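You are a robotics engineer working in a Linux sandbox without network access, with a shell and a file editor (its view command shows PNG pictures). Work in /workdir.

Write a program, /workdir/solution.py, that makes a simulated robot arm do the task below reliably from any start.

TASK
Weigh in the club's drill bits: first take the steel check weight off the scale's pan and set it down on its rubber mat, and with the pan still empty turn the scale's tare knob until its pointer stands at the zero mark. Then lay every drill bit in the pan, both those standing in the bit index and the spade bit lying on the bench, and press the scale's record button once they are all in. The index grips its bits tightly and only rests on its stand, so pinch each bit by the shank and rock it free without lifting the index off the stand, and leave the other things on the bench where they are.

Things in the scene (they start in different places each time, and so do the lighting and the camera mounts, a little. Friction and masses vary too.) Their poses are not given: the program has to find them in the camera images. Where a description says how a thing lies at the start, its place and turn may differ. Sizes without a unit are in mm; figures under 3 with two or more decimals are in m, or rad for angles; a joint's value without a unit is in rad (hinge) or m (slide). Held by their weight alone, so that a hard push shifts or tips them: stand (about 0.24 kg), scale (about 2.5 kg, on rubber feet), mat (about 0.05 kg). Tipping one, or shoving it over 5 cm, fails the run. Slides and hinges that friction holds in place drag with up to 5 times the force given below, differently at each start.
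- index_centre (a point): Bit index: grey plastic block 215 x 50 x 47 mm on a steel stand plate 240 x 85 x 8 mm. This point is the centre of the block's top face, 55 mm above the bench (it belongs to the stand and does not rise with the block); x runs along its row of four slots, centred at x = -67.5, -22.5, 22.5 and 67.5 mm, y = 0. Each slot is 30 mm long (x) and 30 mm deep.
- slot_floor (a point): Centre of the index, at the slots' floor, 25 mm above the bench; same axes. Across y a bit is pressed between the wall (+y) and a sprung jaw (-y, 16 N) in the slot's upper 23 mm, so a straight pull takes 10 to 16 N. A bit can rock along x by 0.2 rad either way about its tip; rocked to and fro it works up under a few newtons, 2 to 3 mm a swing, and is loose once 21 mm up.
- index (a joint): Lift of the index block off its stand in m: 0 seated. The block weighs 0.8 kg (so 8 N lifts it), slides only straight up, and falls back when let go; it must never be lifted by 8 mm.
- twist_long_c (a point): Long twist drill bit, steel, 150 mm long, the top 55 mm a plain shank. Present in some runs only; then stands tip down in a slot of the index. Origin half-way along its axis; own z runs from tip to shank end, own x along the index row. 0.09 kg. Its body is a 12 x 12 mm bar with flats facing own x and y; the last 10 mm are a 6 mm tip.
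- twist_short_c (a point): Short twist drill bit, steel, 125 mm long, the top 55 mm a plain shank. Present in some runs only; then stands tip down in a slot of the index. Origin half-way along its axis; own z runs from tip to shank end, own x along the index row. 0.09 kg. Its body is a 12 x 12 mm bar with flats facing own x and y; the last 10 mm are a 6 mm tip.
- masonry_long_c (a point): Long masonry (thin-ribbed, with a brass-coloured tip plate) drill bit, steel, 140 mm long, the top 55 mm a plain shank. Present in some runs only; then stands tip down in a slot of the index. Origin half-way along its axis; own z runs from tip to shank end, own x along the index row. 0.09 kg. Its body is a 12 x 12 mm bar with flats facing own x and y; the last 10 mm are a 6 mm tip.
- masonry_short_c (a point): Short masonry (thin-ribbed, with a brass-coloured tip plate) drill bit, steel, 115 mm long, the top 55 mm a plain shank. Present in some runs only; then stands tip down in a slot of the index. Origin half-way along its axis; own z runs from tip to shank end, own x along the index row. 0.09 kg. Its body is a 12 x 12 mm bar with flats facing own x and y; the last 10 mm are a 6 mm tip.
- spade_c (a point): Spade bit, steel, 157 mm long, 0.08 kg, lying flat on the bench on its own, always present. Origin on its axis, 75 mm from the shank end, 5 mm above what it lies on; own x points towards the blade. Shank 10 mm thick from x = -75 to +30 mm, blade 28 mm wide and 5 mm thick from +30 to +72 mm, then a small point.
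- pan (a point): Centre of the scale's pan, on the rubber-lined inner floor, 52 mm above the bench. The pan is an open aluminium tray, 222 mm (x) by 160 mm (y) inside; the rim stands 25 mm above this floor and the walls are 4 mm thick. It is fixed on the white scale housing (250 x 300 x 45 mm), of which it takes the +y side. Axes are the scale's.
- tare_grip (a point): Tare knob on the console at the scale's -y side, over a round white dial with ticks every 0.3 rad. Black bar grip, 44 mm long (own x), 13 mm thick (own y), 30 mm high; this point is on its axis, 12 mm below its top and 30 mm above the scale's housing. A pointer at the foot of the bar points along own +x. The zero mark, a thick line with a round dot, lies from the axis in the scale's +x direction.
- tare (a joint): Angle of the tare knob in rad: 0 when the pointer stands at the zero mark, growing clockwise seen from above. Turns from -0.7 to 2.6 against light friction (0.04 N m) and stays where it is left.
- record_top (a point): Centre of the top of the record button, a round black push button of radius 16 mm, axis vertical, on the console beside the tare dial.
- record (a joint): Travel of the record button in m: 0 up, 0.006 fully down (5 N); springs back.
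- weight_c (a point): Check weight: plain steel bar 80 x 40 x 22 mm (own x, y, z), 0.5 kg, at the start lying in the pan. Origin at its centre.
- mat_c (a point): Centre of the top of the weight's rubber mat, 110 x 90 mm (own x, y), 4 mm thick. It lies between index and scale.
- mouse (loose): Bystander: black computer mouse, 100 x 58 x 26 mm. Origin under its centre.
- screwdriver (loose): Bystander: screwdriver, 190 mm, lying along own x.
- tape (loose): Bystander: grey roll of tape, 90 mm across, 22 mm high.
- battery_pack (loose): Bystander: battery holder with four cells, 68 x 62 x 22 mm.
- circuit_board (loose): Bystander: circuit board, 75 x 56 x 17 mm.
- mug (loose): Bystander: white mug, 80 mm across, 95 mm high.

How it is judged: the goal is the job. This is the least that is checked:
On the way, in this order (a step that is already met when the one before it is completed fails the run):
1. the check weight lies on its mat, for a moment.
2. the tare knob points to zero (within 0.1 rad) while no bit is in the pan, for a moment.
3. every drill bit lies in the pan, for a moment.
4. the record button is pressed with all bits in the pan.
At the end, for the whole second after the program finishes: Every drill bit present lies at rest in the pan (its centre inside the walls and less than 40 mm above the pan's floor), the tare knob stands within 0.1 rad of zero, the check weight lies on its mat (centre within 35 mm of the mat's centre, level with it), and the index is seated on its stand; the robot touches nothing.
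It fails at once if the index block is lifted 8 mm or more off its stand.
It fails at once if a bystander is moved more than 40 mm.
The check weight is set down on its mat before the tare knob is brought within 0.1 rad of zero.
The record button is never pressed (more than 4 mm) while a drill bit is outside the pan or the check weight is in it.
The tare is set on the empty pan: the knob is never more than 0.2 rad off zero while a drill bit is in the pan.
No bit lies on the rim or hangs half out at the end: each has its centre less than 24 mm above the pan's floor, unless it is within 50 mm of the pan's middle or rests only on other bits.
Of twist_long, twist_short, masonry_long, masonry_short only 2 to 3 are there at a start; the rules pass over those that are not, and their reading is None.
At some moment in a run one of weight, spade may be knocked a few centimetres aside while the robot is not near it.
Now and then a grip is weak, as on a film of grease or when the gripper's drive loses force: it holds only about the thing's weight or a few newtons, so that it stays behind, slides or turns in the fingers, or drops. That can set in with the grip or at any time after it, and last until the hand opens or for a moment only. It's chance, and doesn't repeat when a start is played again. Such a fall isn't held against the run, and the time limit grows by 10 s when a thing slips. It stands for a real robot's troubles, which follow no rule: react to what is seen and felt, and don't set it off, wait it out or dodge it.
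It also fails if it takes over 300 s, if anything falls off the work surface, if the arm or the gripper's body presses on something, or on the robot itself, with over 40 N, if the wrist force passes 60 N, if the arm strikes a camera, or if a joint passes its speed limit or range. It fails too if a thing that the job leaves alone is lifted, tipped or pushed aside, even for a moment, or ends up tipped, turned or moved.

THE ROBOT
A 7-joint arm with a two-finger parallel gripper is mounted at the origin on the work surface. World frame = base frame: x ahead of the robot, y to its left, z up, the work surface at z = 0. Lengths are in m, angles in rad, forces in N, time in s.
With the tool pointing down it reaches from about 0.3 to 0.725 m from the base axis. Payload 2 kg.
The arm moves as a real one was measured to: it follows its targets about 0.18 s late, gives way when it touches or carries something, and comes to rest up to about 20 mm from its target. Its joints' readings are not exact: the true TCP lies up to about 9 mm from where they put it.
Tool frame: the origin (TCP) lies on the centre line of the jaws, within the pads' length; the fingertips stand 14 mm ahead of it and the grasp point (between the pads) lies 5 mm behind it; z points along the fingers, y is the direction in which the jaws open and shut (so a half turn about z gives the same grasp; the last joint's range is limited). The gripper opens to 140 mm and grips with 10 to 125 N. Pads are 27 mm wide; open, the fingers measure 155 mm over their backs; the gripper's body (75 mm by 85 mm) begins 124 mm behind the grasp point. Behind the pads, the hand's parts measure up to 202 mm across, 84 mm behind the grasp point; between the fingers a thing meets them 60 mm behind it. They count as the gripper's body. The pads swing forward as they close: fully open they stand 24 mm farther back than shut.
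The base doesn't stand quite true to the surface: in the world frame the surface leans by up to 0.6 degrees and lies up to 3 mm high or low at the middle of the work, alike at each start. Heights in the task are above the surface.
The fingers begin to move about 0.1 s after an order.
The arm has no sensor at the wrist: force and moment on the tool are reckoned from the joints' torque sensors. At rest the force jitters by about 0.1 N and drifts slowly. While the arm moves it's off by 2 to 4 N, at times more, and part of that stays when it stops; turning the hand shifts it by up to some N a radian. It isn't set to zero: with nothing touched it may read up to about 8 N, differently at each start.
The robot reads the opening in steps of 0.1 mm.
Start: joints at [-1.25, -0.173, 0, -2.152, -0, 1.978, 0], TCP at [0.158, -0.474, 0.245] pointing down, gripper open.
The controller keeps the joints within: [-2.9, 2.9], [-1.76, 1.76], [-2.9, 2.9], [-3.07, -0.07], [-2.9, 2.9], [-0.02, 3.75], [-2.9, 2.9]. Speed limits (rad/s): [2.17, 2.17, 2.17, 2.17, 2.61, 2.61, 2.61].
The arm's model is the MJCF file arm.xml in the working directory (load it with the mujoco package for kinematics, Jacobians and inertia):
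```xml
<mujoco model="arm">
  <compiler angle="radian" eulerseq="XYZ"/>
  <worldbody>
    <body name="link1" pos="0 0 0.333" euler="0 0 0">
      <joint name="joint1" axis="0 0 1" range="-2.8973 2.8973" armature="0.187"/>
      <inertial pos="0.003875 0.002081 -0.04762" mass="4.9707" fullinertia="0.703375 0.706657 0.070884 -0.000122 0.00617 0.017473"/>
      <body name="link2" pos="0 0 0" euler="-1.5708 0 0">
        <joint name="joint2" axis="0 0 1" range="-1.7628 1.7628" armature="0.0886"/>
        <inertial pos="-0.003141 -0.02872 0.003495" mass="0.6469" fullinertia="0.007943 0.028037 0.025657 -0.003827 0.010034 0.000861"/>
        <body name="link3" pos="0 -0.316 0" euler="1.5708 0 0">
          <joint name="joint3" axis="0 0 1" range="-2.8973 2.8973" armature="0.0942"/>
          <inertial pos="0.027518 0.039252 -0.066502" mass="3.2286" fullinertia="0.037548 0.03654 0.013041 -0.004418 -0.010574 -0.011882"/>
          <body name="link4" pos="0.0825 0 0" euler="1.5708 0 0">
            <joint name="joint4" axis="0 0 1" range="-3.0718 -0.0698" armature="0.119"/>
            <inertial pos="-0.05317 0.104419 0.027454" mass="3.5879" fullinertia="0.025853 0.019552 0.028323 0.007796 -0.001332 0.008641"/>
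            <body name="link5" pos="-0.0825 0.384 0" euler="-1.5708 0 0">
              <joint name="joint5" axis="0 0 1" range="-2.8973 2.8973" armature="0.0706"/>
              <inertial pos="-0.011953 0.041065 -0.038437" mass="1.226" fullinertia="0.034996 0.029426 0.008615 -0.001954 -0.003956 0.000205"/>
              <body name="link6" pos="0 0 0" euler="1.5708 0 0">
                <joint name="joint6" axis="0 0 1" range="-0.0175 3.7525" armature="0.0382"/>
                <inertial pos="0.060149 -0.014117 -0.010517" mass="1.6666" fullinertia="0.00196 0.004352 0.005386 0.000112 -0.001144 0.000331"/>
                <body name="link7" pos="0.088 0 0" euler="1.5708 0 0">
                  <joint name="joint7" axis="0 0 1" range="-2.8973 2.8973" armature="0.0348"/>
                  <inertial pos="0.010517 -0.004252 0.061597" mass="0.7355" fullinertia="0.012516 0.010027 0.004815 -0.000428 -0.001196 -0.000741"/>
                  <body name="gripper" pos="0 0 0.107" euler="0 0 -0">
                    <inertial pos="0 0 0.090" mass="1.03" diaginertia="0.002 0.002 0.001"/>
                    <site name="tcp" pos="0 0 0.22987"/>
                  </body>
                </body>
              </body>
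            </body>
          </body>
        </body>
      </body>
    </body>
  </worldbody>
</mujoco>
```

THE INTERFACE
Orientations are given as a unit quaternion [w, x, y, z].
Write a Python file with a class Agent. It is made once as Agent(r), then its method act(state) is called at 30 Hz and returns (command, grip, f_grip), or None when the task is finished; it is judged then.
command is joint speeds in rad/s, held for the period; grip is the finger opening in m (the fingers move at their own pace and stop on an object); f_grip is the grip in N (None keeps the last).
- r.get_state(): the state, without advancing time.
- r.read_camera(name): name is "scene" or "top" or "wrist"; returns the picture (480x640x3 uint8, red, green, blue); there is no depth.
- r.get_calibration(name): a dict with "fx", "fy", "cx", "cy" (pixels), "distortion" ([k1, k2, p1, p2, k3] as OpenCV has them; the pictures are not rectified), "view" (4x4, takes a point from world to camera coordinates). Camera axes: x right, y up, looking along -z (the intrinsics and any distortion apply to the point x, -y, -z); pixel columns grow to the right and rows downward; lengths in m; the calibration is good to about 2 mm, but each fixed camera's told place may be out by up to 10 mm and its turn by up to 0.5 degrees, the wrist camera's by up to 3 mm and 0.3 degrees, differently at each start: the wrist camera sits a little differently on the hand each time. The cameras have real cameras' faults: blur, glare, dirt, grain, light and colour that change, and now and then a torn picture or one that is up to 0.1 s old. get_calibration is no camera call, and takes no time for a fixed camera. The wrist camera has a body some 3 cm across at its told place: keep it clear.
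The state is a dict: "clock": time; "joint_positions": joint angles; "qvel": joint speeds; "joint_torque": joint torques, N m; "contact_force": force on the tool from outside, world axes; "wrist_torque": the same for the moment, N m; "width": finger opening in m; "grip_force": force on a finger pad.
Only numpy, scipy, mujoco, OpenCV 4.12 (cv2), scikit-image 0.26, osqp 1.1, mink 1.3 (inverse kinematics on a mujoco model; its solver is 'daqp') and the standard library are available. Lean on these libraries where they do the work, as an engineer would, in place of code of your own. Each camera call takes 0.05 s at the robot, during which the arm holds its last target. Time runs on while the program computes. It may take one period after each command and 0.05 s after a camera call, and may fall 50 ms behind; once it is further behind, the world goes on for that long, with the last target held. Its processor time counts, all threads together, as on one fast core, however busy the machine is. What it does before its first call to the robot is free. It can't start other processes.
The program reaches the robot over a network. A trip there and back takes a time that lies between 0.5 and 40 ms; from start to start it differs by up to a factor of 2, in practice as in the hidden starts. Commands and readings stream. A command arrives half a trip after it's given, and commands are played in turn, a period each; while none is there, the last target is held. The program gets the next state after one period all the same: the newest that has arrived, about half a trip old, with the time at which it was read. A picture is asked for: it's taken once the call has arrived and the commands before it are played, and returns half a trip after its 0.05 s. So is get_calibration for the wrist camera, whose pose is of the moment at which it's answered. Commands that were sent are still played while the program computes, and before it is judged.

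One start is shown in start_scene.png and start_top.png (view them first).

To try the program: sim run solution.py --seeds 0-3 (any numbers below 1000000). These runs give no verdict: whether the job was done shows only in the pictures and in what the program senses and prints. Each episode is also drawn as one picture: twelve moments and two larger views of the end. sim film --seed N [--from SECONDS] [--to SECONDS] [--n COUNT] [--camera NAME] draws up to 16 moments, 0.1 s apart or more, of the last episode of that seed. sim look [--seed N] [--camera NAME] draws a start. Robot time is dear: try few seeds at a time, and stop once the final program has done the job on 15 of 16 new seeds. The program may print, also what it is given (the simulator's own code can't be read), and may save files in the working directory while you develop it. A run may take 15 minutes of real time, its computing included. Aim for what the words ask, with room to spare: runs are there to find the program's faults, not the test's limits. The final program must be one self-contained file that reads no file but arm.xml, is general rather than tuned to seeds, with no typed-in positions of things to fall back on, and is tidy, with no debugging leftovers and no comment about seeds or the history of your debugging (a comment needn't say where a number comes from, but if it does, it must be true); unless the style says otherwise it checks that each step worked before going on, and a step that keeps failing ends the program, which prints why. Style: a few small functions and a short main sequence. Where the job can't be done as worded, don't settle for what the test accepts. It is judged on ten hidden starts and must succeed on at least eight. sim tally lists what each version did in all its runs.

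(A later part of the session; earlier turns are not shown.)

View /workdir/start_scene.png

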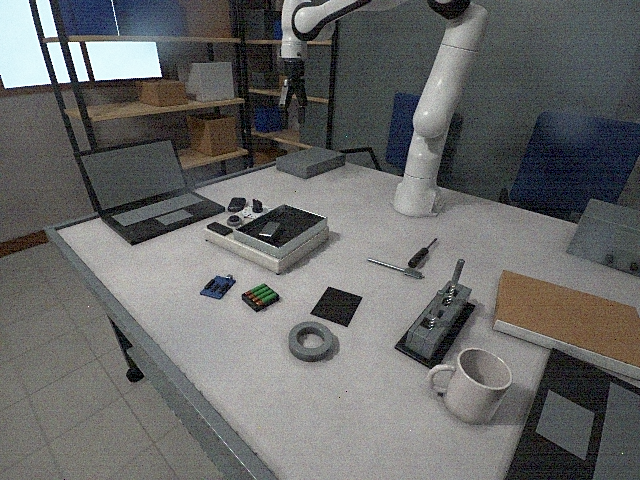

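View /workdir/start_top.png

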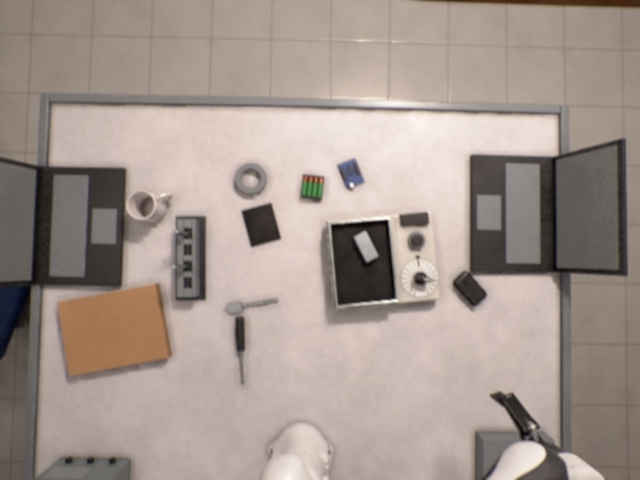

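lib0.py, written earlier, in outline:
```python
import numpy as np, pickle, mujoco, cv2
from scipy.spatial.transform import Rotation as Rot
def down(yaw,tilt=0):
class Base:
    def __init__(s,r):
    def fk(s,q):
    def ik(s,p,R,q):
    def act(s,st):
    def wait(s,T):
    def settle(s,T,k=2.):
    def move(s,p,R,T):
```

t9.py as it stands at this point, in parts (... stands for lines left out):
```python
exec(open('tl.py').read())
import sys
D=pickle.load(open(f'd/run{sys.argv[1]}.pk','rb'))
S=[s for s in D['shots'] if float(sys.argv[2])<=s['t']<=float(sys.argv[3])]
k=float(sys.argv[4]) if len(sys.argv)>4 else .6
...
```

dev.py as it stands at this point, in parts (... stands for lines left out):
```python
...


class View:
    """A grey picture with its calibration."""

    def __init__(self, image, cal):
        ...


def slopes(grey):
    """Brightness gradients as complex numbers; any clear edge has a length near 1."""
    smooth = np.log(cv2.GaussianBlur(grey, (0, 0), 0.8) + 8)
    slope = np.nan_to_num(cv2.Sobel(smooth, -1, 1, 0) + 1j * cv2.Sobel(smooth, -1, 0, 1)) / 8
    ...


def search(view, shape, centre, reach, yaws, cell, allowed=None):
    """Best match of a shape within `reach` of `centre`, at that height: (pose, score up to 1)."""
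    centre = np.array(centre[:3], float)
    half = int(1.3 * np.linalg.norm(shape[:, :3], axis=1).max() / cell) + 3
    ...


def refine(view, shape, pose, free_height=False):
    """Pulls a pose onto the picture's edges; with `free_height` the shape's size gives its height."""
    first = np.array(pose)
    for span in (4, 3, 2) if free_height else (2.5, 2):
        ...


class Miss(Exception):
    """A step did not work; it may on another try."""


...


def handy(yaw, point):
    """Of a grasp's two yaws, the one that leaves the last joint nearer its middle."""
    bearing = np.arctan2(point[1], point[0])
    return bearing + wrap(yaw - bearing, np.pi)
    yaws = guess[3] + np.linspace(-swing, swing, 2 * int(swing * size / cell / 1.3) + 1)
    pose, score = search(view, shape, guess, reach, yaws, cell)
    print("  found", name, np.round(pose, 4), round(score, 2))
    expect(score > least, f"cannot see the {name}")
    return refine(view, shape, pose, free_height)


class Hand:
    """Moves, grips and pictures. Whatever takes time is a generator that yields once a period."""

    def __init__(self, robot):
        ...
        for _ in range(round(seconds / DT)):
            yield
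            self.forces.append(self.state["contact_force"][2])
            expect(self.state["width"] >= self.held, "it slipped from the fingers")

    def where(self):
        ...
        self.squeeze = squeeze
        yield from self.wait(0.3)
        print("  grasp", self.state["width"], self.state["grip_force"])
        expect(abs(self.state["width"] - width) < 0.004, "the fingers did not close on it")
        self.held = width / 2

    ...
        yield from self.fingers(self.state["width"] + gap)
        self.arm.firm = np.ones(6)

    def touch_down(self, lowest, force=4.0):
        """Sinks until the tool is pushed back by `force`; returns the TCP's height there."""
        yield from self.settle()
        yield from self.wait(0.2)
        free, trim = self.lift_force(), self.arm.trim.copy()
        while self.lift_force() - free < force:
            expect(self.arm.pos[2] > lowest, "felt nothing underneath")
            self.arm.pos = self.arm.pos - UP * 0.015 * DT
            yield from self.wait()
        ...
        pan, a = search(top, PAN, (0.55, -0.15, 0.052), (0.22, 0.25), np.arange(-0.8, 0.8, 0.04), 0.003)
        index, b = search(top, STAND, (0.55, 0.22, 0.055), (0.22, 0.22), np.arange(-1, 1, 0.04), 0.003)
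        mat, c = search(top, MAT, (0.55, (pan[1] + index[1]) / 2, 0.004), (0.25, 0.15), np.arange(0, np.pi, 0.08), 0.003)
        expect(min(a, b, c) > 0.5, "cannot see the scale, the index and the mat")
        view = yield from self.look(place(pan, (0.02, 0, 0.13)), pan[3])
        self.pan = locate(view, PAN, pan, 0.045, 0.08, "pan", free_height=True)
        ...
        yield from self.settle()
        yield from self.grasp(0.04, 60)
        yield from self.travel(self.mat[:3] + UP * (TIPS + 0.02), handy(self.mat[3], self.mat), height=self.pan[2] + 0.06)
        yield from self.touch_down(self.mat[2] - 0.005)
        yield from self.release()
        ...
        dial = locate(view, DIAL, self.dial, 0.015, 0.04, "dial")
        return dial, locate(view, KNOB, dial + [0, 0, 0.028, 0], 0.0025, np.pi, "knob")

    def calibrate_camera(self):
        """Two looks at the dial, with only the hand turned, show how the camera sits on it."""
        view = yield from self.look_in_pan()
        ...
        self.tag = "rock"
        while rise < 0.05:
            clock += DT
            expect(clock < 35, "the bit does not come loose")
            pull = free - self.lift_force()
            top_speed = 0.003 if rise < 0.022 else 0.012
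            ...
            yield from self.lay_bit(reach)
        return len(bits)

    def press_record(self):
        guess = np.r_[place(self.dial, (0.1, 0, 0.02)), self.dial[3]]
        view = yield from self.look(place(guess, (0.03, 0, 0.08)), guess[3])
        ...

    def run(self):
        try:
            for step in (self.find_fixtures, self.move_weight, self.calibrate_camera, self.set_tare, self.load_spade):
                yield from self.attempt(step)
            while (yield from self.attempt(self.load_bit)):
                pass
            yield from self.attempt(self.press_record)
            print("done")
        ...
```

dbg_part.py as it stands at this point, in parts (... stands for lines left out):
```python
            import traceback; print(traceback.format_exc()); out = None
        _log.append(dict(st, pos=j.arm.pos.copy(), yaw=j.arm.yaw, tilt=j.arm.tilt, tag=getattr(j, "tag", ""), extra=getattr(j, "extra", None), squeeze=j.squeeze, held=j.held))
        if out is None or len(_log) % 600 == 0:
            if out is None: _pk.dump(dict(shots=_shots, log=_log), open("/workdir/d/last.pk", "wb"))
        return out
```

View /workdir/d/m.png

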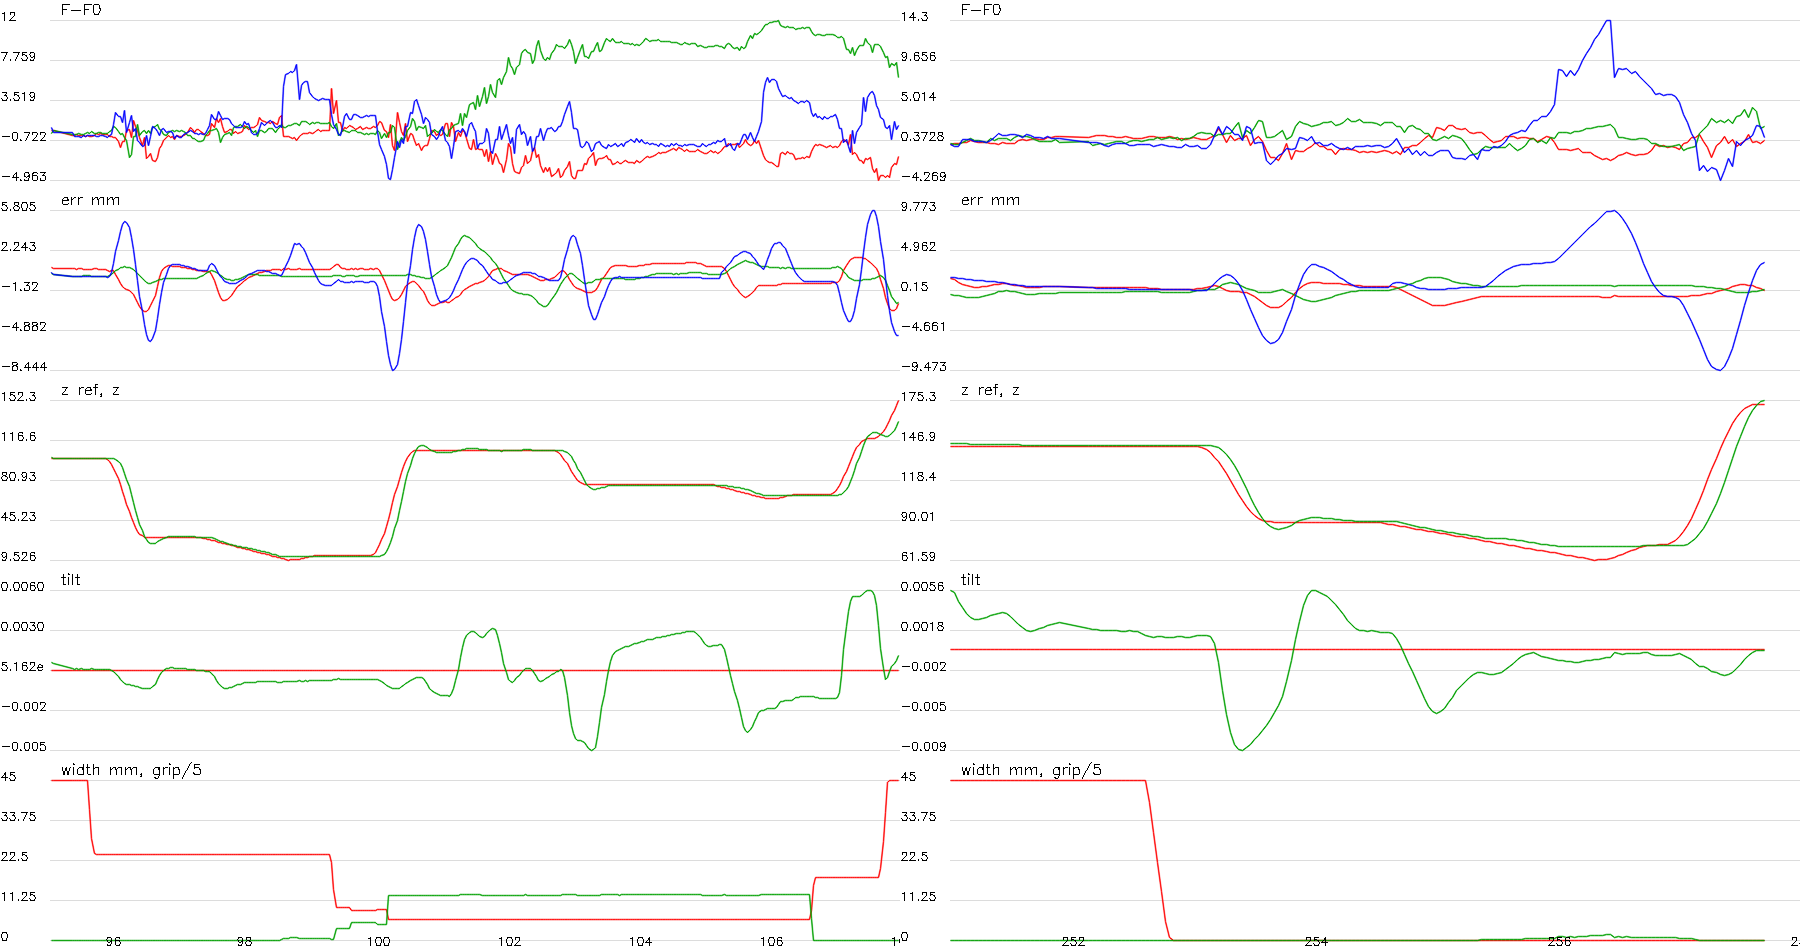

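```bash
cd /workdir; cat > t11.py <<'E'
import pickle,numpy as np,sys
from lib0 import Base
b=Base(None);L=pickle.load(open(f'd/run{sys.argv[1]}.pk','rb'))['log']
P=np.array([l['pos'] for l in L]);Q=np.array([b.fk(l['joint_positions'])[0] for l in L])
for d in range(2,7): print(d,np.sqrt(((Q[d:]-P[:-d])**2).mean(0))*1e3)
E
python t11.py 0
cat > solution.py <<'E'
"""Weighs in the drill bits: weight onto its mat, tare to zero, bits into the pan, record.

Things are found by matching their edges, roughly in the top camera and then closely in the
wrist camera. Each step looks first, acts if need be, and is repeated until it sees its result.
Poses are (x, y, z, yaw).
"""
from collections import deque
from copy import copy

import cv2
import mujoco
import numpy as np
from scipy.linalg import block_diag
from scipy.ndimage import gaussian_filter1d
from scipy.optimize import least_squares
from scipy.spatial.transform import Rotation

DT = 1 / 30
UP = np.array([0, 0, 1.0])


class Miss(Exception):
    """A step did not work; it may on another try."""


def expect(condition, why):
    if not condition:
        raise Miss(why)


# ---------------------------------------------------------------- geometry

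def turn(yaw):
    return Rotation.from_euler("z", yaw).as_matrix()


def place(pose, points):
    """World positions of points given in a pose's frame."""
    return np.asarray(points, float) @ turn(pose[3]).T + pose[:3]


def local(pose, points):
    return (points - pose[:3]) @ turn(pose[3])


def shifted(pose, offset):
    return np.r_[place(pose, offset), pose[3]]


def within(pose, points, half_x, half_y):
    return np.all(abs(local(pose, points)[..., :2]) < (half_x, half_y), axis=-1)


def wrap(angle, period=2 * np.pi):
    return (angle + period / 2) % period - period / 2


def handy(yaw, point):
    """Of a grasp's two yaws, the one that leaves the last joint nearer its middle."""
    bearing = np.arctan2(point[1], point[0])
    return bearing + wrap(yaw - bearing, np.pi)


def ramp(seconds):
    u = np.linspace(0, 1, int(seconds / DT) + 1)[1:]
    return u ** 3 * (10 - 15 * u + 6 * u * u)


# ---------------------------------------------------------------- shapes: rows of edge point, direction, signed

def line(a, b, signed=False, step=0.004):
    """A straight edge; a signed one is dark on its left."""
    a, b = np.array(a, float), np.array(b, float)
    length = np.linalg.norm(b - a)
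    count = max(1, round(length / step))
    return np.array([[*(a + (b - a) * (i + 0.5) / count), *((b - a) / length), signed] for i in range(count)])


def outline(corners, signed=False, step=0.004):
    return np.vstack([line(corners[i - 1], corners[i], signed, step) for i in range(len(corners))])


def box(x0, x1, width, z, signed=False, step=0.004):
    """A rectangle; a signed one is dark inside, or bright inside if its width is negative."""
    return outline([(x0, -width / 2, z), (x1, -width / 2, z), (x1, width / 2, z), (x0, width / 2, z)], signed, step)


def ring(x, radius, z, signed=False, sides=24, step=1.0):
    angles = np.arange(sides) * 2 * np.pi / sides
    return outline([(x + radius * np.cos(a), radius * np.sin(a), z) for a in angles], signed, step)


def lying_bit(length):
    half = length / 2
    return np.vstack([box(-half, half, 0.012, 0), line((-half, -0.005, 0), (-half, 0.005, 0), step=0.001)])


SLOTS = (-0.0675, -0.0225, 0.0225, 0.0675)
PAN = box(-0.11, 0.11, 0.1584, 0.025, True, 0.006)      # the bright rim makes the opening look a little small
MAT = box(-0.055, 0.055, 0.090, 0, True)
WEIGHT = box(-0.04, 0.04, 0.04, 0.011)
STAND = box(-0.12, 0.12, 0.085, -0.047, True, 0.006)
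INDEX = np.vstack([STAND, box(-0.1075, 0.1075, 0.05, 0, step=0.008)]
                  + [line((x + s * 0.015, -s * 0.006, 0), (x + s * 0.015, s * 0.006, 0), True, 0.002)
                     for x in SLOTS for s in (-1, 1)])
SHANK_END = np.vstack([ring(0, 0.0068, -0.001, sides=6, step=0.002), ring(0, 0.0054, 0, sides=6, step=0.002)])
SPADE = np.vstack([box(-0.0785, 0.0265, 0.01, 0), box(0.0265, 0.0685, 0.028, 0.002, step=0.002)])
TICK = np.vstack([line((0.041, -0.001, 0), (0.048, -0.001, 0), True), line((0.048, 0.001, 0), (0.041, 0.001, 0), True)])
DIAL = np.vstack([ring(0.058, 0.0047, 0, True), box(0.033, 0.049, 0.004, 0, True, 0.002)]
                 + [TICK @ block_diag(turn(a), turn(a), 1) for a in 0.3 * np.r_[-9:0, 1:10]])
KNOB = np.vstack([box(-0.022, 0.022, 0.013, 0.012, step=0.003), box(0.0015, 0.0205, -0.0045, 0.012, True, 0.0015)])
BUTTON = np.vstack([ring(0, 0.016, 0), ring(0, 0.0245, -0.016, True)])


# ---------------------------------------------------------------- vision

def sample(image, pixels):
    """An image's values at pixels; NaN outside it."""
    return cv2.remap(image, np.float32(pixels), None, cv2.INTER_LINEAR, borderValue=np.nan)


def slopes(grey):
    """Brightness gradients as complex numbers; any clear edge has a length near 1."""
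    smooth = np.log(cv2.GaussianBlur(grey, (0, 0), 0.8) + 8)
    slope = np.nan_to_num(cv2.Sobel(smooth, -1, 1, 0) + 1j * cv2.Sobel(smooth, -1, 0, 1)) / 8
    return slope / np.hypot(abs(slope), 0.02)


class View:
    """A grey picture with its calibration."""

    def __init__(self, image, cal):
        self.grey = np.float32(image).mean(2)
        self.cal = cal
        self.eye = np.linalg.inv(cal["view"])[:3, 3]

    def project(self, points):
        cal = self.cal
        cam = (points @ cal["view"][:3, :3].T + cal["view"][:3, 3]) * [1, -1, -1]
        x, y = cam[..., 0] / cam[..., 2], cam[..., 1] / cam[..., 2]
        k1, k2, p1, p2, k3 = cal["distortion"]
        r2 = np.minimum(x * x + y * y, 1.5)
        gain = 1 + r2 * (k1 + r2 * (k2 + r2 * k3))
        x, y = x * gain + 2 * p1 * x * y + p2 * (r2 + 2 * x * x), y * gain + 2 * p2 * x * y + p1 * (r2 + 2 * y * y)
        return np.stack([x * cal["fx"] + cal["cx"], y * cal["fy"] + cal["cy"]], -1)

    def edges(self, pose, points, directions):
        """Where edge points of a posed thing fall in the picture, and the edges' normals there."""
        pixels = self.project(place(pose, points))
        along = self.project(place(pose, points + 1e-4 * directions)) - pixels
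        return pixels, along[..., ::-1] * [-1, 1] / np.linalg.norm(along, axis=-1, keepdims=True)

    def brightness(self, points):
        return sample(self.grey, self.project(points))

    def only(self, mask):
        view = copy(self)
        view.grey = np.where(mask, self.grey, np.float32(np.nan))
        return view

    def without_black(self):
        """The picture less its wide dark things, such as the fingers and the screwdriver's handle."""
        wide = cv2.morphologyEx(self.grey, cv2.MORPH_CLOSE, np.ones((11, 11)))
        return self.only(wide > 0.45 * np.percentile(wide, 70))

    def changed_since(self, before):
        """The parts that differ from an earlier picture taken from the same place."""
        new, old = (np.log(cv2.GaussianBlur(v.grey, (0, 0), 1) + 15) for v in (self, before))
        light = cv2.medianBlur(np.uint8(np.clip(128 + 100 * (new - old), 0, 255)), 71)
        new -= (np.float32(light) - 127.5) / 100
        near = np.ones((5, 5))
        changed = (new > cv2.dilate(old, near) + 0.09) | (new < cv2.erode(old, near) - 0.09)
        changed = cv2.morphologyEx(np.uint8(changed), cv2.MORPH_OPEN, np.ones((2, 2)))
        return self.only(cv2.dilate(changed, np.ones((25, 25))) > 0)


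def search(view, shape, centre, reach, yaws, cell, allowed=None):
    """Best match of a shape within `reach` of `centre`, at that height: (pose, score up to 1)."""
    centre = np.array(centre[:3], float)
    half = int(1.3 * np.linalg.norm(shape[:, :3], axis=1).max() / cell) + 3
    nx, ny = (np.broadcast_to(reach, 2) / cell).astype(int)
    rows, cols = np.mgrid[-ny - half:ny + half + 1, -nx - half:nx + half + 1]
    ground = centre + cell * np.stack([cols, rows, 0 * rows], -1)
    slope = slopes(view.brightness(ground))
    aligned = [slope * np.complex64(np.exp(-2j * np.pi * k / 32)) for k in range(32)]
    fits = {False: [(a * a).real.copy() for a in aligned], True: [a.real.copy() for a in aligned]}
    places = ground[half:-half, half:-half]
    barred = np.float32(0 if allowed is None else -2.0 * ~allowed(places))
    best = None, -np.inf
    for yaw in yaws:
        rays = place([*centre, yaw], shape[:, :3]) - view.eye
        flat = view.eye + rays * (centre[2] - view.eye[2]) / rays[:, 2:] - centre
        cells = np.clip(np.round(flat[:, :2] / cell).astype(int) + half, 0, 2 * half)
        normals = np.round((np.arctan2(-shape[:, 3], shape[:, 4]) + yaw) * 16 / np.pi).astype(int) % 32
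        total = np.zeros(places.shape[:2], np.float32)
        for (col, row), normal, signed in zip(cells, normals, shape[:, 6]):
            total += fits[signed][normal][row:row + 2 * ny + 1, col:col + 2 * nx + 1]
        _, score, _, (i, j) = cv2.minMaxLoc(total / len(shape) + barred)
        if score > best[1]:
            best = np.r_[places[j, i], yaw], score
    return best


def refine(view, shape, pose, free_height=False):
    """Pulls a pose onto the picture's edges; with `free_height` the shape's size gives its height."""
    first, slack = pose, np.array([0.01, 0.01, 0.03 if free_height else 1e-5, 0.3])
    for span in (4, 3, 2) if free_height else (2.5, 2):
        pixels, normals = view.edges(pose, shape[:, :3], shape[:, 3:6])
        steps = np.arange(-span - 1, span + 1.1, 0.25)
        profile = np.nan_to_num(sample(view.grey, pixels[:, None] + steps[:, None] * normals[:, None]))
        slope = gaussian_filter1d(profile, 2.5, order=1)
        slope = np.where(shape[:, 6:], slope, abs(slope))
        peak = np.argmax(slope * np.exp(-0.25 * (steps / span) ** 2), axis=1)
        weight = np.clip(slope[np.arange(len(shape)), peak] / (profile.mean(1) + 8) / 0.015, 0, 1)
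        found = pixels + steps[peak, None] * normals

        def misfit(change):
            gaps = view.project(place(first + change * slack, shape[:, :3])) - found
            return np.r_[weight * np.sum(gaps * normals, axis=1), change]
        pose = first + slack * least_squares(misfit, (pose - first) / slack, loss="cauchy", f_scale=0.7).x
    return pose


def match(view, shape, guess, reach, swing, allowed=None):
    """A search of a wrist picture, up to `swing` from a guessed yaw, in steps that suit the shape's size."""
    size = np.linalg.norm(shape[:, :2], axis=1).max()
    cell = min(size / 60, 0.0015) + 0.0002
    yaws = guess[3] + np.linspace(-swing, swing, 2 * int(swing * size / cell / 1.5) + 1)
    return search(view, shape, guess, reach, yaws, cell, allowed)


def locate(name, view, shape, guess, reach, swing, least=0.5, free_height=False):
    pose, score = match(view, shape, guess, reach, swing)
    expect(score > least, f"cannot see the {name}")
    return refine(view, shape, pose, free_height)


def standing_bits(sightings):
    """The bits in the index, from (view, index pose) pairs: {slot x: (lean, length above the slot's floor)}."""
    grid = np.meshgrid(np.arange(-0.24, 0.241, 0.01), np.arange(0.11, 0.176, 0.002))
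    lean, length = (a.reshape(-1, 1, 1) for a in grid)
    up = np.sin(lean) * [1, 0, 0] + np.cos(lean) * UP
    cap = ring(0, 0.0058, 0)
    heights = 0.036 + (length - 0.04) * np.linspace(0, 1, 16)[:, None]
    directions = np.hstack([cap[:, 3:6] + 0 * up, np.repeat(up, 32, axis=1)])
    bits = {}
    for slot in SLOTS:
        floor, score = np.array([slot, 0, -0.03]), 0
        for view, index in sightings:
            side = np.cross(local(index, view.eye) - floor, up)
            side *= 0.006 / np.linalg.norm(side, axis=-1, keepdims=True)
            points = floor + np.hstack([up * length + cap[:, :3], up * heights + side, up * heights - side])
            pixels, normals = view.edges(index, points, directions)
            slope = slopes(view.grey)
            slope = np.nan_to_num(sample(slope.real.copy(), pixels) + 1j * sample(slope.imag.copy(), pixels))
            score += ((slope * (normals @ [1, -1j])) ** 2).real.mean(1) / len(sightings)
        best = np.argmax(score)
        if score[best] > 0.28:
            bits[slot] = lean[best].item(), length[best].item()
    return bits


# ---------------------------------------------------------------- arm and hand

# The arm behaves as joint springs plus a Cartesian spring at the flange, with dry friction.
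JOINT_K = np.array([40, 27, 40, 24, 26, 25, 6.5])
JOINT_D = np.array([5, 5.5, 5, 5, 2.5, 2.3, 0.8])
FLANGE_K, FLANGE_D = np.repeat([370, 14], 3), np.repeat([37, 2], 3)
FRICTION = np.array([0.7, 0.85, 0.58, 0.66, 0.68, 0.69, 0.25])
LAG = 4                                 # periods from a command to its effect in the readings
TIPS = 0.014                            # fingertips ahead of the TCP
CRUISE = 0.22                           # TCP height that clears the standing bits


class Arm:
    """Follows a tool pose (pos, yaw, tilt from straight down), making up for lag, friction and sag."""

    def __init__(self, q):
        self.model = mujoco.MjModel.from_xml_path("arm.xml")
        self.data = mujoco.MjData(self.model)
        self.limits = self.model.jnt_range + [0.08, -0.08]
        self.limits[3, 1] = -0.6        # keeps the elbow from straightening
        self.plan = deque([q.copy()] * (LAG + 1), maxlen=LAG + 1)
        self.target, self.trim = q.copy(), np.zeros(7)
        self.pos, rot = self.fk(q)
        self.yaw, self.tilt = np.arctan2(rot[1, 0], rot[0, 0]), 0.0
        self.firm = np.ones(6)          # along and about the world's axes: 1 corrects errors, 0 gives way

    def fk(self, q):
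        self.data.qpos[:] = q
        mujoco.mj_fwdPosition(self.model, self.data)
        return self.data.site_xpos[0].copy(), self.data.site_xmat[0].reshape(3, 3).copy()

    def jacobian(self, point):
        jac = np.zeros((6, 7))
        mujoco.mj_jac(self.model, self.data, jac[:3], jac[3:], point, self.model.body("gripper").id)
        return jac

    def ik(self, start):
        wanted, q = Rotation.from_euler("ZYX", [self.yaw, -self.tilt, np.pi]).as_matrix(), start
        for _ in range(2):
            pos, rot = self.fk(q)
            jac = self.jacobian(pos)
            miss = np.r_[self.pos - pos, Rotation.from_matrix(wanted @ rot.T).as_rotvec()]
            relax = -0.03 * q * (np.arange(7) == 2)
            q = q + relax + jac.T @ np.linalg.solve(jac @ jac.T + 1e-4 * np.eye(6), miss - jac @ relax)
        step = np.clip(q, *self.limits.T) - start
        return start + step / max(1, abs(step).max() / (1.7 * DT))

    def command(self, q):
        self.plan.append(self.ik(self.plan[-1]))
        speed = (self.plan[-1] - self.plan[-2]) / DT
        accel = (self.plan[-1] - 2 * self.plan[-2] + self.plan[-3]) / DT ** 2
        tool, flange = self.jacobian(self.pos), self.jacobian(self.data.body("gripper").xpos)
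        stiffness = np.diag(JOINT_K) + flange.T * FLANGE_K @ flange
        damping = np.diag(JOINT_D) + flange.T * FLANGE_D @ flange
        error = self.plan[0] - q
        error -= np.linalg.pinv(tool) @ ((1 - self.firm) * (tool @ error))
        self.trim += 2.5 * DT * stiffness @ np.clip(error, -0.01, 0.01)
        torque = np.zeros(7)
        mujoco.mj_mulM(self.model, self.data, torque, accel)
        torque += damping @ speed + 0.85 * FRICTION * np.tanh((speed + 5 * error) / 0.02) + self.trim
        wanted = self.plan[-1] + 0.4 * error + np.linalg.solve(stiffness, torque)
        command = np.clip((wanted - self.target) / DT, -1.9, 1.9)
        self.target += command * DT
        return command


class Hand:
    """Moves, grips and pictures. Whatever takes time is a generator that yields once a period."""

    def __init__(self, robot):
        self.robot, self.state = robot, robot.get_state()
        self.arm = Arm(np.array(self.state["joint_positions"]))
        self.opening, self.squeeze = 0.14, 20
        self.held = 0.0                 # the fingers have lost their load if they shut to less than this
        self.mount_error = np.zeros(3)  # of the wrist camera, in the tool frame
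        self.forces = deque(maxlen=6)

    def where(self):
        return self.arm.fk(self.state["joint_positions"])

    def upward_force(self):
        return np.mean(self.forces)

    def wait(self, seconds=DT):
        for _ in range(round(seconds / DT)):
            yield
            self.forces.append(self.state["contact_force"][2])
            expect(self.state["width"] >= self.held, "it slipped from the fingers")

    def move(self, pos, yaw=None, tilt=0.0, speed=0.3):
        arm = self.arm
        start = np.r_[arm.pos, arm.yaw, arm.tilt]
        change = np.r_[pos, arm.yaw if yaw is None else yaw, tilt] - start
        seconds = max(np.linalg.norm(change[:3]) / speed, abs(change[3]) / 0.95, abs(change[4]) / 0.6)
        for share in ramp(seconds + min(0.55, 4 * seconds) + DT):
            now = start + share * change
            arm.pos, arm.yaw, arm.tilt = now[:3], now[3], now[4]
            yield from self.wait()

    def settle(self):
        yield from self.wait(0.25)
        for _ in range(25):
            if np.linalg.norm(self.where()[0] - self.arm.pos) < 0.0012 and abs(self.state["qvel"]).max() < 0.02:
                return
            yield from self.wait()

    def travel(self, pos, yaw, tilt=0.0, height=CRUISE):
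        """Up to `height`, across and down."""
        if self.arm.pos[2] < height - 0.01:
            yield from self.move(np.r_[self.arm.pos[:2], height], tilt=self.arm.tilt)
        if pos[2] < height - 0.01:
            yield from self.move(np.r_[pos[:2], height], yaw, tilt)
        yield from self.move(pos, yaw, tilt)
        yield from self.settle()

    def picture(self, camera="wrist"):
        image = np.median([self.robot.read_camera(camera) for _ in range(3)], axis=0)
        cal, shift = dict(self.robot.get_calibration(camera)), np.eye(4)
        if camera == "wrist":
            shift[:3, 3] = -self.where()[1] @ self.mount_error
        cal["view"] = np.asarray(cal["view"]) @ shift
        return View(image, cal)

    def look(self, pos, yaw, tilt=0.0, height=CRUISE, opening=0.14):
        self.opening = opening
        yield from self.travel(pos, yaw, tilt, height)
        return self.picture()

    def fingers(self, opening):
        self.opening, self.held = opening, 0.0
        yield from self.wait(0.25)
        for _ in range(30):
            before = self.state["width"]
            yield from self.wait(0.1)
            if abs(self.state["width"] - before) < 0.0003:
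                return

    def grasp(self, width, squeeze):
        self.squeeze = squeeze
        yield from self.fingers(0.0)
        expect(abs(self.state["width"] - width) < 0.005, "the fingers did not close on it")
        self.held = width / 3

    def release(self):
        yield from self.fingers(self.state["width"] + 0.012)
        self.arm.firm = np.ones(6)

    def touch_down(self, lowest, force=4.0):
        """Sinks until the tool is pushed back by `force`, then eases off; returns the TCP's height there."""
        yield from self.settle()
        free, trim = self.upward_force(), self.arm.trim.copy()
        while self.upward_force() - free < force:
            expect(self.arm.pos[2] > lowest, "felt nothing underneath")
            self.arm.pos = self.arm.pos - UP * 0.015 * DT
            yield from self.wait()
        height, self.arm.trim = self.where()[0][2], trim
        yield from self.move(np.r_[self.arm.pos[:2], height + 0.0015], speed=0.05)
        return height


# ---------------------------------------------------------------- the job

PINCH = 0.028                           # length of shank between the pads
LANES = (-0.05, 0.05, 0.018, -0.014)    # places across the pan, in the order in which they are filled


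class Job(Hand):
    """A step returns True once it sees that its work is done."""

    def find_fixtures(self):
        top = self.picture("top")
        pan, a = search(top, PAN, (0.55, -0.15, 0.052), 0.25, np.arange(-0.8, 0.8, 0.04), 0.003)
        index, b = search(top, STAND, (0.55, 0.22, 0.055), 0.22, np.arange(-1, 1, 0.04), 0.003)
        between = (0.55, (pan[1] + index[1]) / 2, 0.004)
        mat, c = search(top, MAT, between, (0.25, 0.15), np.arange(0, np.pi, 0.08), 0.003)
        expect(min(a, b, c) > 0.5, "cannot see the scale, the index and the mat")
        self.pan = pan
        view = yield from self.look_in_pan(0.05)
        top_error = np.r_[(self.pan - pan)[:3], 0]
        self.index, self.mat = index + top_error, mat + top_error
        self.dial = locate("dial", view, DIAL, shifted(self.pan, (0, -0.15, -0.0065)), (0.1, 0.03), 0.03)
        self.weight_moved, self.pan_before, self.bench_before = False, None, None
        self.lookouts = [np.array([x, (self.pan[1] + self.index[1]) / 2 + 0.03, 0.26]) for x in (0.5, 0.66)]
        return True

    def look_in_pan(self, reach=0.01):
        near = within(self.pan, self.arm.pos, 0.2, 0.2)
        view = yield from self.look(place(self.pan, (0.02, 0, 0.135)), self.pan[3], height=0.15 if near else CRUISE)
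        self.pan = locate("pan", view, PAN, self.pan, reach, 0.08, free_height=True)
        return view

    def off_scale(self, points):
        return ~within(shifted(self.pan, (0, -0.055, 0)), points, 0.125, 0.15)

    def crowding(self, view, pose, x, gap):
        """How much is in the way of the fingers if they come down at a thing's `x`, `gap` apart."""
        ys = gap / 2 + np.arange(-0.002, 0.013, 0.001)
        points = place(pose, np.dstack(np.meshgrid(x + np.arange(-0.019, 0.02, 0.001), np.r_[-ys, ys], 0)))
        solid = ~self.off_scale(points) & ~within(self.pan, points, 0.111, 0.08) | within(self.index, points, 0.12, 0.04)
        off_mat = view.brightness(points)[~within(self.mat, points, 0.06, 0.05)]
        off_mat = off_mat[np.isfinite(off_mat)]
        return 3 * solid.mean() + (off_mat.std() / np.percentile(view.grey, 70) if off_mat.size else 0)

    # ---- the check weight

    def find_weight(self):
        """Looks where the weight should be, and then wherever it may have fallen."""
        found = []
        for spot in ["mat", "pan", *self.lookouts] if self.weight_moved else ["pan"]:
            if spot is "pan":
                view = yield from self.look_in_pan()
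                found.append(match(view, WEIGHT, shifted(self.pan, UP * 0.011), 0.1, np.pi / 2,
                                   lambda p: within(self.pan, p, 0.11, 0.08)))
            else:
                view = yield from self.look(np.r_[self.mat[:2], CRUISE] if spot is "mat" else spot, 0.0)
                if spot is "mat":
                    self.mat = locate("mat", view, MAT, self.mat, 0.05, 0.3)
                guess = np.r_[self.arm.pos[:2] - (0.03, 0), self.mat[2] + 0.01, 0]
                found.append(match(view, WEIGHT, guess, 0.16, np.pi / 2, self.off_scale))
            if found[-1][1] > 0.72:
                break
        weight, score = max(found, key=lambda f: f[1])
        expect(score > 0.55, "cannot find the weight")
        return weight

    def weight_to_mat(self):
        weight = yield from self.find_weight()
        if np.linalg.norm(weight[:2] - self.mat[:2]) < 0.018:
            return True
        view = yield from self.look(weight[:3] + UP * 0.1, handy(weight[3], weight), height=self.arm.pos[2], opening=0.09)
        weight = locate("weight", view, WEIGHT, weight, 0.015, 0.1)
        across = weight + [0, 0, 0, np.pi / 2]
        lengthwise = self.crowding(view, across, 0, 0.092) + 0.12 < self.crowding(view, weight, 0, 0.052)
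        width, quarter = (0.08, np.pi / 2) if lengthwise else (0.04, 0)
        self.opening = width + 0.013
        yield from self.travel(weight[:3] + UP * 0.05, handy(weight[3] + quarter, weight), height=0)
        yield from self.move(weight[:3] + UP * (TIPS - 0.005), speed=0.07)
        yield from self.settle()
        yield from self.grasp(width, 60)
        self.weight_moved = True
        height = self.pan[2] + 0.06 if not self.off_scale(weight[:3]) else self.mat[2] + 0.06
        yield from self.travel(self.mat[:3] + UP * (TIPS + 0.022), handy(self.mat[3] + quarter, self.mat), height=height)
        yield from self.touch_down(self.mat[2] - 0.005)
        yield from self.release()
        yield from self.move(np.r_[self.arm.pos[:2], CRUISE])

    # ---- the tare knob

    def read_dial(self, yaw):
        height = 0 if within(self.dial, self.arm.pos, 0.05, 0.05) else 0.18
        view = yield from self.look(self.dial[:3] + UP * 0.095, yaw, height=height, opening=0.12)
        dial = locate("dial", view, DIAL, self.dial, 0.015, 0.04)
        return dial, locate("knob", view, KNOB, shifted(dial, UP * 0.0295), 0.0025, np.pi)

    def calibrate_camera(self):
        """Two looks at the dial, with only the hand turned, show how the camera sits on the hand."""
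        seen = []
        for side in (0.9, -0.9):
            dial, _ = yield from self.read_dial(np.arctan2(self.dial[1], self.dial[0]) + side)
            seen.append((dial[:2], self.where()[1][:2, :2]))
        error = np.linalg.solve(seen[0][1] - seen[1][1], seen[1][0] - seen[0][0])
        expect(np.linalg.norm(error) < 0.01, "the two looks at the dial disagree")
        self.mount_error[:2] = error
        return True

    def set_tare(self):
        dial, knob = yield from self.read_dial(self.arm.yaw)
        angle = wrap(dial[3] - knob[3] - 1) + 1
        if abs(angle) < 0.05:
            return True
        yaw = handy(knob[3] + angle / 2, dial) - angle / 2
        self.opening = 0.03
        yield from self.travel(dial[:3] + UP * 0.068, yaw, height=0)
        yield from self.move(dial[:3] + UP * (0.022 + TIPS), speed=0.06)
        yield from self.settle()
        self.arm.firm[:2] = 0
        yield from self.grasp(0.013, 30)
        yield from self.move(self.arm.pos, yaw + angle)
        yield from self.wait(0.6)
        yield from self.release()
        yield from self.move(self.arm.pos + UP * 0.04, speed=0.15)

    # ---- loose bits

    def free_lane(self):
        patch = np.dstack(np.meshgrid(np.arange(-0.09, 0.09, 0.002), np.arange(-0.018, 0.019, 0.002), 0.005))
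        clutter = [np.nanstd(self.pan_before.brightness(place(self.pan, patch + (0, y, 0)))) for y in LANES]
        return LANES[np.argmin(clutter + 2 * np.arange(len(LANES)))]

    def find_on_bench(self, shape):
        """The spade is told by its shape; a fallen bit also by not having been there before."""
        views, found = [], []
        for i, lookout in enumerate(self.lookouts):
            views.append((yield from self.look(lookout, 0.0)))
            guess = np.r_[lookout[:2] - (0.04, 0), self.mat[2] + 0.001, 0]
            weight, score = match(views[i], WEIGHT, shifted(guess, UP * 0.01), 0.18, np.pi / 2, self.off_scale)
            fresh = self.bench_before is not None and shape is not SPADE
            view = views[i].changed_since(self.bench_before[i]) if fresh else views[i].without_black()
            found.append(match(view, shape, guess, 0.18, np.pi, lambda p: self.off_scale(p)
                               & ~within(self.index, p, 0.12, 0.04) & ~(within(weight, p, 0.06, 0.024) & (score > 0.7))))
        self.bench_before = self.bench_before or views
        pose, score = max(found, key=lambda f: f[1])
        expect(score > 0.3, "cannot find the bit")
        return pose

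    def fetch(self, shape, pose):
        """Picks a lying bit up where there is room for the fingers, and sets it down in the pan."""
        view = yield from self.look(pose[:3] + UP * 0.1, handy(pose[3], pose), height=self.arm.pos[2], opening=0.08)
        pose = locate("bit", view, shape, pose, 0.015, 0.1, least=0.3)
        along = min(np.arange(shape[:, 0].min() + 0.016, 0.009, 0.004),
                    key=lambda x: self.crowding(view, pose, x, 0.024) + abs(x))
        point = place(pose, (along, 0, 0))
        yaw = handy(pose[3], point)
        self.opening = 0.025
        yield from self.move(point + UP * (TIPS + 0.02), yaw, speed=0.15)
        yield from self.touch_down(point[2] - 0.015)
        yield from self.grasp(0.01, 35)
        spot = place(self.pan, (along * np.cos(yaw - pose[3]), self.free_lane(), TIPS + 0.016))
        yield from self.travel(spot, self.pan[3], height=self.pan[2] + 0.07)
        yield from self.touch_down(self.pan[2] - 0.005)
        yield from self.release()
        yield from self.move(self.arm.pos + UP * 0.09)

    def gather(self, shape):
        """Brings a loose bit into the pan, unless it is seen to have arrived there."""
        view = yield from self.look_in_pan()
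        self.pan_before = self.pan_before or view
        pose, score = match(view.changed_since(self.pan_before), shape, shifted(self.pan, UP * 0.006), 0.12, np.pi)
        if score < 0.3:
            pose = yield from self.find_on_bench(shape)
        elif within(self.pan, place(pose, shape[:, :3]), 0.115, 0.084).all():
            self.pan_before = view
            return True
        yield from self.fetch(shape, pose)

    # ---- bits in the index

    def survey_index(self):
        sightings = []
        for x in (-0.06, 0.04):
            view = yield from self.look(place(self.index, (x, -0.06, 0.17)), self.index[3] + np.pi / 2, 0.55)
            sightings.append((view, locate("index", view, INDEX, self.index, 0.035, 0.12, 0.45, free_height=True)))
        self.bits, self.surveyed = standing_bits(sightings), True
        return True

    def pinch_bit(self, slot, lean, length):
        """Grips a standing bit by its shank; returns its tip, its lean and the hand's tilt against it."""
        view = yield from self.look(place(self.index, (slot, 0, 0.17)), self.index[3])
        self.index = locate("index", view, INDEX, self.index, 0.025, 0.1, free_height=True)
        top = shifted(self.index, (slot + length * np.sin(lean), 0, length * np.cos(lean) - 0.03))
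        seen, score = match(view, SHANK_END, top, 0.012, 0, lambda p: within(top, p, 0.009, 0.005))
        off = local(top, seen[:3]) if score > 0.25 else np.zeros(3)
        tip, lean = shifted(self.index, (slot, off[1], -0.03)), lean + off[0] / length
        cant = np.clip(2 * (np.linalg.norm(tip[:2]) - 0.62), 0, 0.2)    # keeps a far bit's swing within reach
        axis, reach = np.array([np.sin(lean), 0, np.cos(lean)]), length - PINCH + TIPS
        self.opening = 0.034
        yield from self.travel(place(tip, axis * (reach + PINCH + 0.012)), tip[3], cant - lean, height=0)
        yield from self.move(place(tip, axis * reach), tilt=cant - lean, speed=0.07)
        yield from self.settle()
        self.free_force = self.upward_force()
        self.arm.firm = UP @ np.eye(3, 6)
        yield from self.grasp(0.012, 20)
        tip[:2] += (self.where()[0] - self.arm.pos)[:2]
        return tip, lean, cant

    def rock_free(self, tip, lean, cant, reach):
        """Swings the bit about its tip, rising no faster than a pull well below the block's weight allows."""
        rise, clock = 0.0, 0.0
        while rise < 0.05:
            clock += DT
            expect(clock < 35, "the bit does not come loose")
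            expect(self.state["grip_force"] > 6 or rise > 0.024, "the grip is weak")
            pull = self.free_force - self.upward_force()
            rate = np.interp(pull, [1.5, 3, 4.5, 6, 7.5], [0.003 if rise < 0.022 else 0.013, 0.003, 0.0015, 0.001, -0.005])
            rise, fade = max(0, rise + rate * DT), min(clock / 0.8, 1)
            angle = (1 - fade) * lean + fade * 0.15 * np.sin(2 * np.pi * clock / 1.5)
            self.arm.pos = place(tip, (reach * np.sin(angle), 0, rise + reach * np.cos(angle)))
            self.arm.tilt = cant - angle
            yield from self.wait()
        self.arm.firm = np.ones(6)
        yield from self.move(place(tip, (0, 0, reach + 0.075)), tilt=cant, speed=0.1)
        yield from self.move(place(tip, (0, -0.05, reach + 0.075)), tilt=cant)

    def lay_down(self, cant, reach):
        """Stands the tip on the pan's floor and lowers the shank, which pivots between the pads."""
        lane, first, last = self.free_lane(), 0.5 - cant, np.arccos((TIPS - 0.003) / reach)

        def on_arc(angle):
            return place(self.pan, ((reach + TIPS) / 2 - reach * np.sin(angle), lane, 0.006 + reach * np.cos(angle)))
        yield from self.move(on_arc(first) + UP * 0.055, self.pan[3], 0.5)
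        yield from self.move(on_arc(first), tilt=0.5, speed=0.1)
        for share in ramp(3.0):
            self.arm.pos, self.arm.tilt = on_arc(first + share * (last - first)), 0.5 * (1 - share)
            yield from self.wait()
        yield from self.wait(0.3)
        yield from self.release()
        yield from self.move(self.arm.pos + UP * 0.09)

    def empty_slot(self, slot):
        if not self.surveyed:
            yield from self.survey_index()
        if slot in self.bits:
            self.surveyed = False
            lean, length = self.bits[slot]
            tip, lean, cant = yield from self.pinch_bit(slot, lean, length)
            yield from self.rock_free(tip, lean, cant, length - PINCH + TIPS)
            yield from self.lay_down(cant, length - PINCH + TIPS)
            self.surveyed = True
        return True

    # ---- the record button

    def press_record(self):
        console = shifted(self.dial, (0.1, 0, 0.019))
        view = yield from self.look(place(console, (0.03, 0, 0.09)), console[3])
        button = locate("button", view, BUTTON, console, 0.03, 0)
        self.opening = 0.0
        yield from self.move(button[:3] + UP * (TIPS + 0.012), speed=0.12)
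        height = yield from self.touch_down(button[2] - 0.025, 11)
        expect(0.001 < button[2] + TIPS - height < 0.012, "the button did not go down")
        yield from self.move(self.arm.pos + UP * 0.09)
        return True

    # ---- main sequence

    def do(self, step, *args):
        """Repeats a step until it is done, letting go and rising after a miss."""
        why = "it still does not look done"
        for _ in range(6):
            try:
                if (yield from step(*args)):
                    return
            except Miss as miss:
                why = miss
                print(f"{self.state['clock']:.0f} s, {step.__name__}: {why}")
                yield from self.release()
                yield from self.move(np.r_[self.arm.pos[:2], CRUISE], tilt=self.arm.tilt, speed=0.15)
        raise Miss(f"{step.__name__}: {why}")

    def run(self):
        yield from self.do(self.find_fixtures)
        yield from self.do(self.weight_to_mat)
        yield from self.do(self.calibrate_camera)
        yield from self.do(self.set_tare)
        yield from self.do(self.gather, SPADE)
        yield from self.do(self.survey_index)
        while self.bits:
            for slot, (_, length) in sorted(self.bits.items(), key=lambda bit: -bit[1][1]):
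                yield from self.do(self.empty_slot, slot)
                yield from self.do(self.gather, lying_bit(length))
            yield from self.do(self.survey_index)
        yield from self.do(self.press_record)
        yield from self.do(self.weight_to_mat)      # it may have been knocked off meanwhile


class Agent:
    def __init__(self, r):
        cv2.setNumThreads(1)
        self.job = Job(r)
        self.steps = self.job.run()

    def act(self, state):
        job = self.job
        job.state = state
        try:
            next(self.steps)
        except StopIteration:
            print("The weigh-in is done.")
            return None
        except Miss as miss:
            print("Giving up at", miss)
            return None
        return job.arm.command(state["joint_positions"]), job.opening, job.squeeze
E
python - <<'E'
s=open('/workdir/solution.py').read()
a=s.index('    def find_weight');b=s.index('    def weight_to_mat')
s=s[:a]+'''    def weight_sightings(self, view):
        """The best match of the weight in a picture from above, be it in the pan or on the bench."""
        under = np.r_[self.arm.pos[:2] - (0.03, 0), self.mat[2] + 0.01, 0]
        return max(match(view, WEIGHT, under, 0.17, np.pi / 2, self.off_scale),
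                   match(view, WEIGHT, shifted(self.pan, UP * 0.011), 0.1, np.pi / 2, self.in_pan), key=lambda f: f[1])

    def find_weight(self):
        """Looks where the weight should be, and then wherever it may have fallen."""
        found = []
        if self.weight_moved:
            view = yield from self.look(np.r_[self.mat[:2], CRUISE], 0.0)
            self.mat = locate("mat", view, MAT, self.mat, 0.05, 0.3)
            found.append(self.match_weight(view))
        for lookout in [None, *self.lookouts]:
            if found and found[-1][1] > 0.72:
                break
            view = yield from self.look_in_pan() if lookout is None else self.look(lookout, 0.0)
            found.append(self.match_weight(view))
        weight, score = max(found, key=lambda f: f[1])
        expect(score > 0.55, "cannot find the weight")
        return weight

'''.replace('weight_sightings','match_weight')+s[b:]
s=s.replace('''    def off_scale(self, points):''','''    def in_pan(self, points):
        return within(self.pan, points, 0.111, 0.08)

    def off_scale(self, points):''').replace("~within(self.pan, points, 0.111, 0.08) |","~self.in_pan(points) |")
s=s.replace("weight, score = match(views[i], WEIGHT, shifted(guess, UP * 0.01), 0.18, np.pi / 2, self.off_scale)","weight, score = self.match_weight(views[i])")
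s=s.replace("self.arm.firm = UP @ np.eye(3, 6)","self.arm.firm = np.array([0, 0, 1.0, 0, 0, 0])")
open('/workdir/solution.py','w').write(s)
E
cat > dbg_part.py <<'E'


import pickle as _pk, sys as _sys
np.set_printoptions(precision=4, suppress=True)
_shots, _log, _ev, _J = [], [], [], []
def _now(): return round(_J[0].state["clock"], 1)
_pic = Hand.picture
def _picture(self, camera="wrist"):
    v = _pic(self, camera)
    _shots.append(dict(t=self.state["clock"], im=np.round(v.grey).astype("u1"), cal=v.cal, q=self.state["joint_positions"]))
    return v
Hand.picture = _picture
_match = match
def match(view, shape, *a):
    out = _match(view, shape, *a)
    name = next((k for k, v in globals().items() if v is shape), "bit")
    _ev.append(dict(t=_now(), shot=len(_shots) - 1, name=name, shape=shape, pose=out[0], score=out[1], guess=a[0]))
    return out
_sb = standing_bits
def standing_bits(s):
    out = _sb(s); print(" ", _now(), "bits", {k: (round(a, 2), round(b, 3)) for k, (a, b) in out.items()}); return out
def _trace(name, show=None):
    f = getattr(Job, name)
    def g(self, *a):
        t = _now(); self.tag = name
        out = yield from f(self, *a)
        print(" ", t, "-", _now(), name, show(self, out) if show else out); self.tag = ""
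        return out
    g.__name__ = name
    setattr(Job, name, g)
_trace("weight_to_mat"); _trace("set_tare"); _trace("gather"); _trace("rock_free"); _trace("press_record")
_trace("calibrate_camera", lambda s, o: s.mount_error); _trace("pinch_bit", lambda s, o: (s.index, round(o[1], 3), round(o[2], 2)))
_trace("grasp", lambda s, o: (s.state["width"], round(s.state["grip_force"], 1), (s.where()[0] - s.arm.pos) * 1e3))
_trace("touch_down", lambda s, o: (round(o, 4), "pan", round(s.pan[2], 4)))
_trace("read_dial", lambda s, o: round(wrap(o[0][3] - o[1][3]), 3))
_A = Agent
class Agent(_A):
    def act(self, st):
        j = self.job; _J[:] = [j]
        try:
            out = _A.act(self, st)
        except Exception:
            import traceback; print(traceback.format_exc()); out = None
        if out is not None and "INJECT" in globals(): out = INJECT(j, out)
        _log.append(dict(st, pos=j.arm.pos.copy(), yaw=j.arm.yaw, tilt=j.arm.tilt, tag=getattr(j, "tag", ""), held=j.held, free=getattr(j, "free_force", 0)))
        if out is None or st["clock"] > 297 and not hasattr(self, "saved"):
            self.saved = 1; _pk.dump(dict(shots=_shots, log=_log, ev=_ev), open("/workdir/d/last.pk", "wb"))
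        return out
E
cat > go.sh <<'E'
#!/bin/bash
cd /workdir
cat solution.py dbg_part.py $INJ > dev.py
for s in "$@"; do rm -f d/last.pk; sim run dev.py --seeds $s | tee d/out$s.txt; [ -f d/last.pk ] && mv d/last.pk d/run$s.pk; done
E
cat > ev.py <<'E'
import sys,pickle,numpy as np,cv2
from solution import *
D=pickle.load(open(f'd/run{sys.argv[1]}.pk','rb'));names=sys.argv[2].split(',') if len(sys.argv)>2 else None
t0,t1=map(float,sys.argv[3].split('-')) if len(sys.argv)>3 else (0,999)
print(' '.join(f"{e['name']}:{e['score']:.2f}" for e in D['ev']))
out=[]
for e in D['ev']:
    if names and e['name'] in names and t0<=e['t']<=t1:
        s=D['shots'][e['shot']];v=View(s['im'][...,None],s['cal']);k=4 if e['name']=='SHANK_END' else 1.5
        im=cv2.resize(np.dstack([(s['im']*min(3,240/np.percentile(s['im'],98))).clip(0,255).astype('u1')]*3),None,fx=k,fy=k,interpolation=cv2.INTER_CUBIC)
        for p in v.project(place(e['pose'],e['shape'][:,:3])): cv2.circle(im,(int((p[0]+.5)*k),int((p[1]+.5)*k)),1,(0,0,255),-1)
        u=(v.project(e['pose'][:3])*k).clip(0,[640*k-1,480*k-1]);im=cv2.getRectSubPix(im,(360,360),tuple(map(float,u)))
        out.append(cv2.putText(im,f"{e['t']} {e['name']} {e['score']:.2f}",(4,18),0,.6,(0,200,255),2))
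if out:
    out+=[out[0]*0]*(-len(out)%5);cv2.imwrite('d/m.png',np.vstack([np.hstack(out[i:i+5]) for i in range(0,len(out),5)]))
E
./go.sh 0; python ev.py 0 SHANK_END,bit,SPADE,WEIGHT,BUTTON
```

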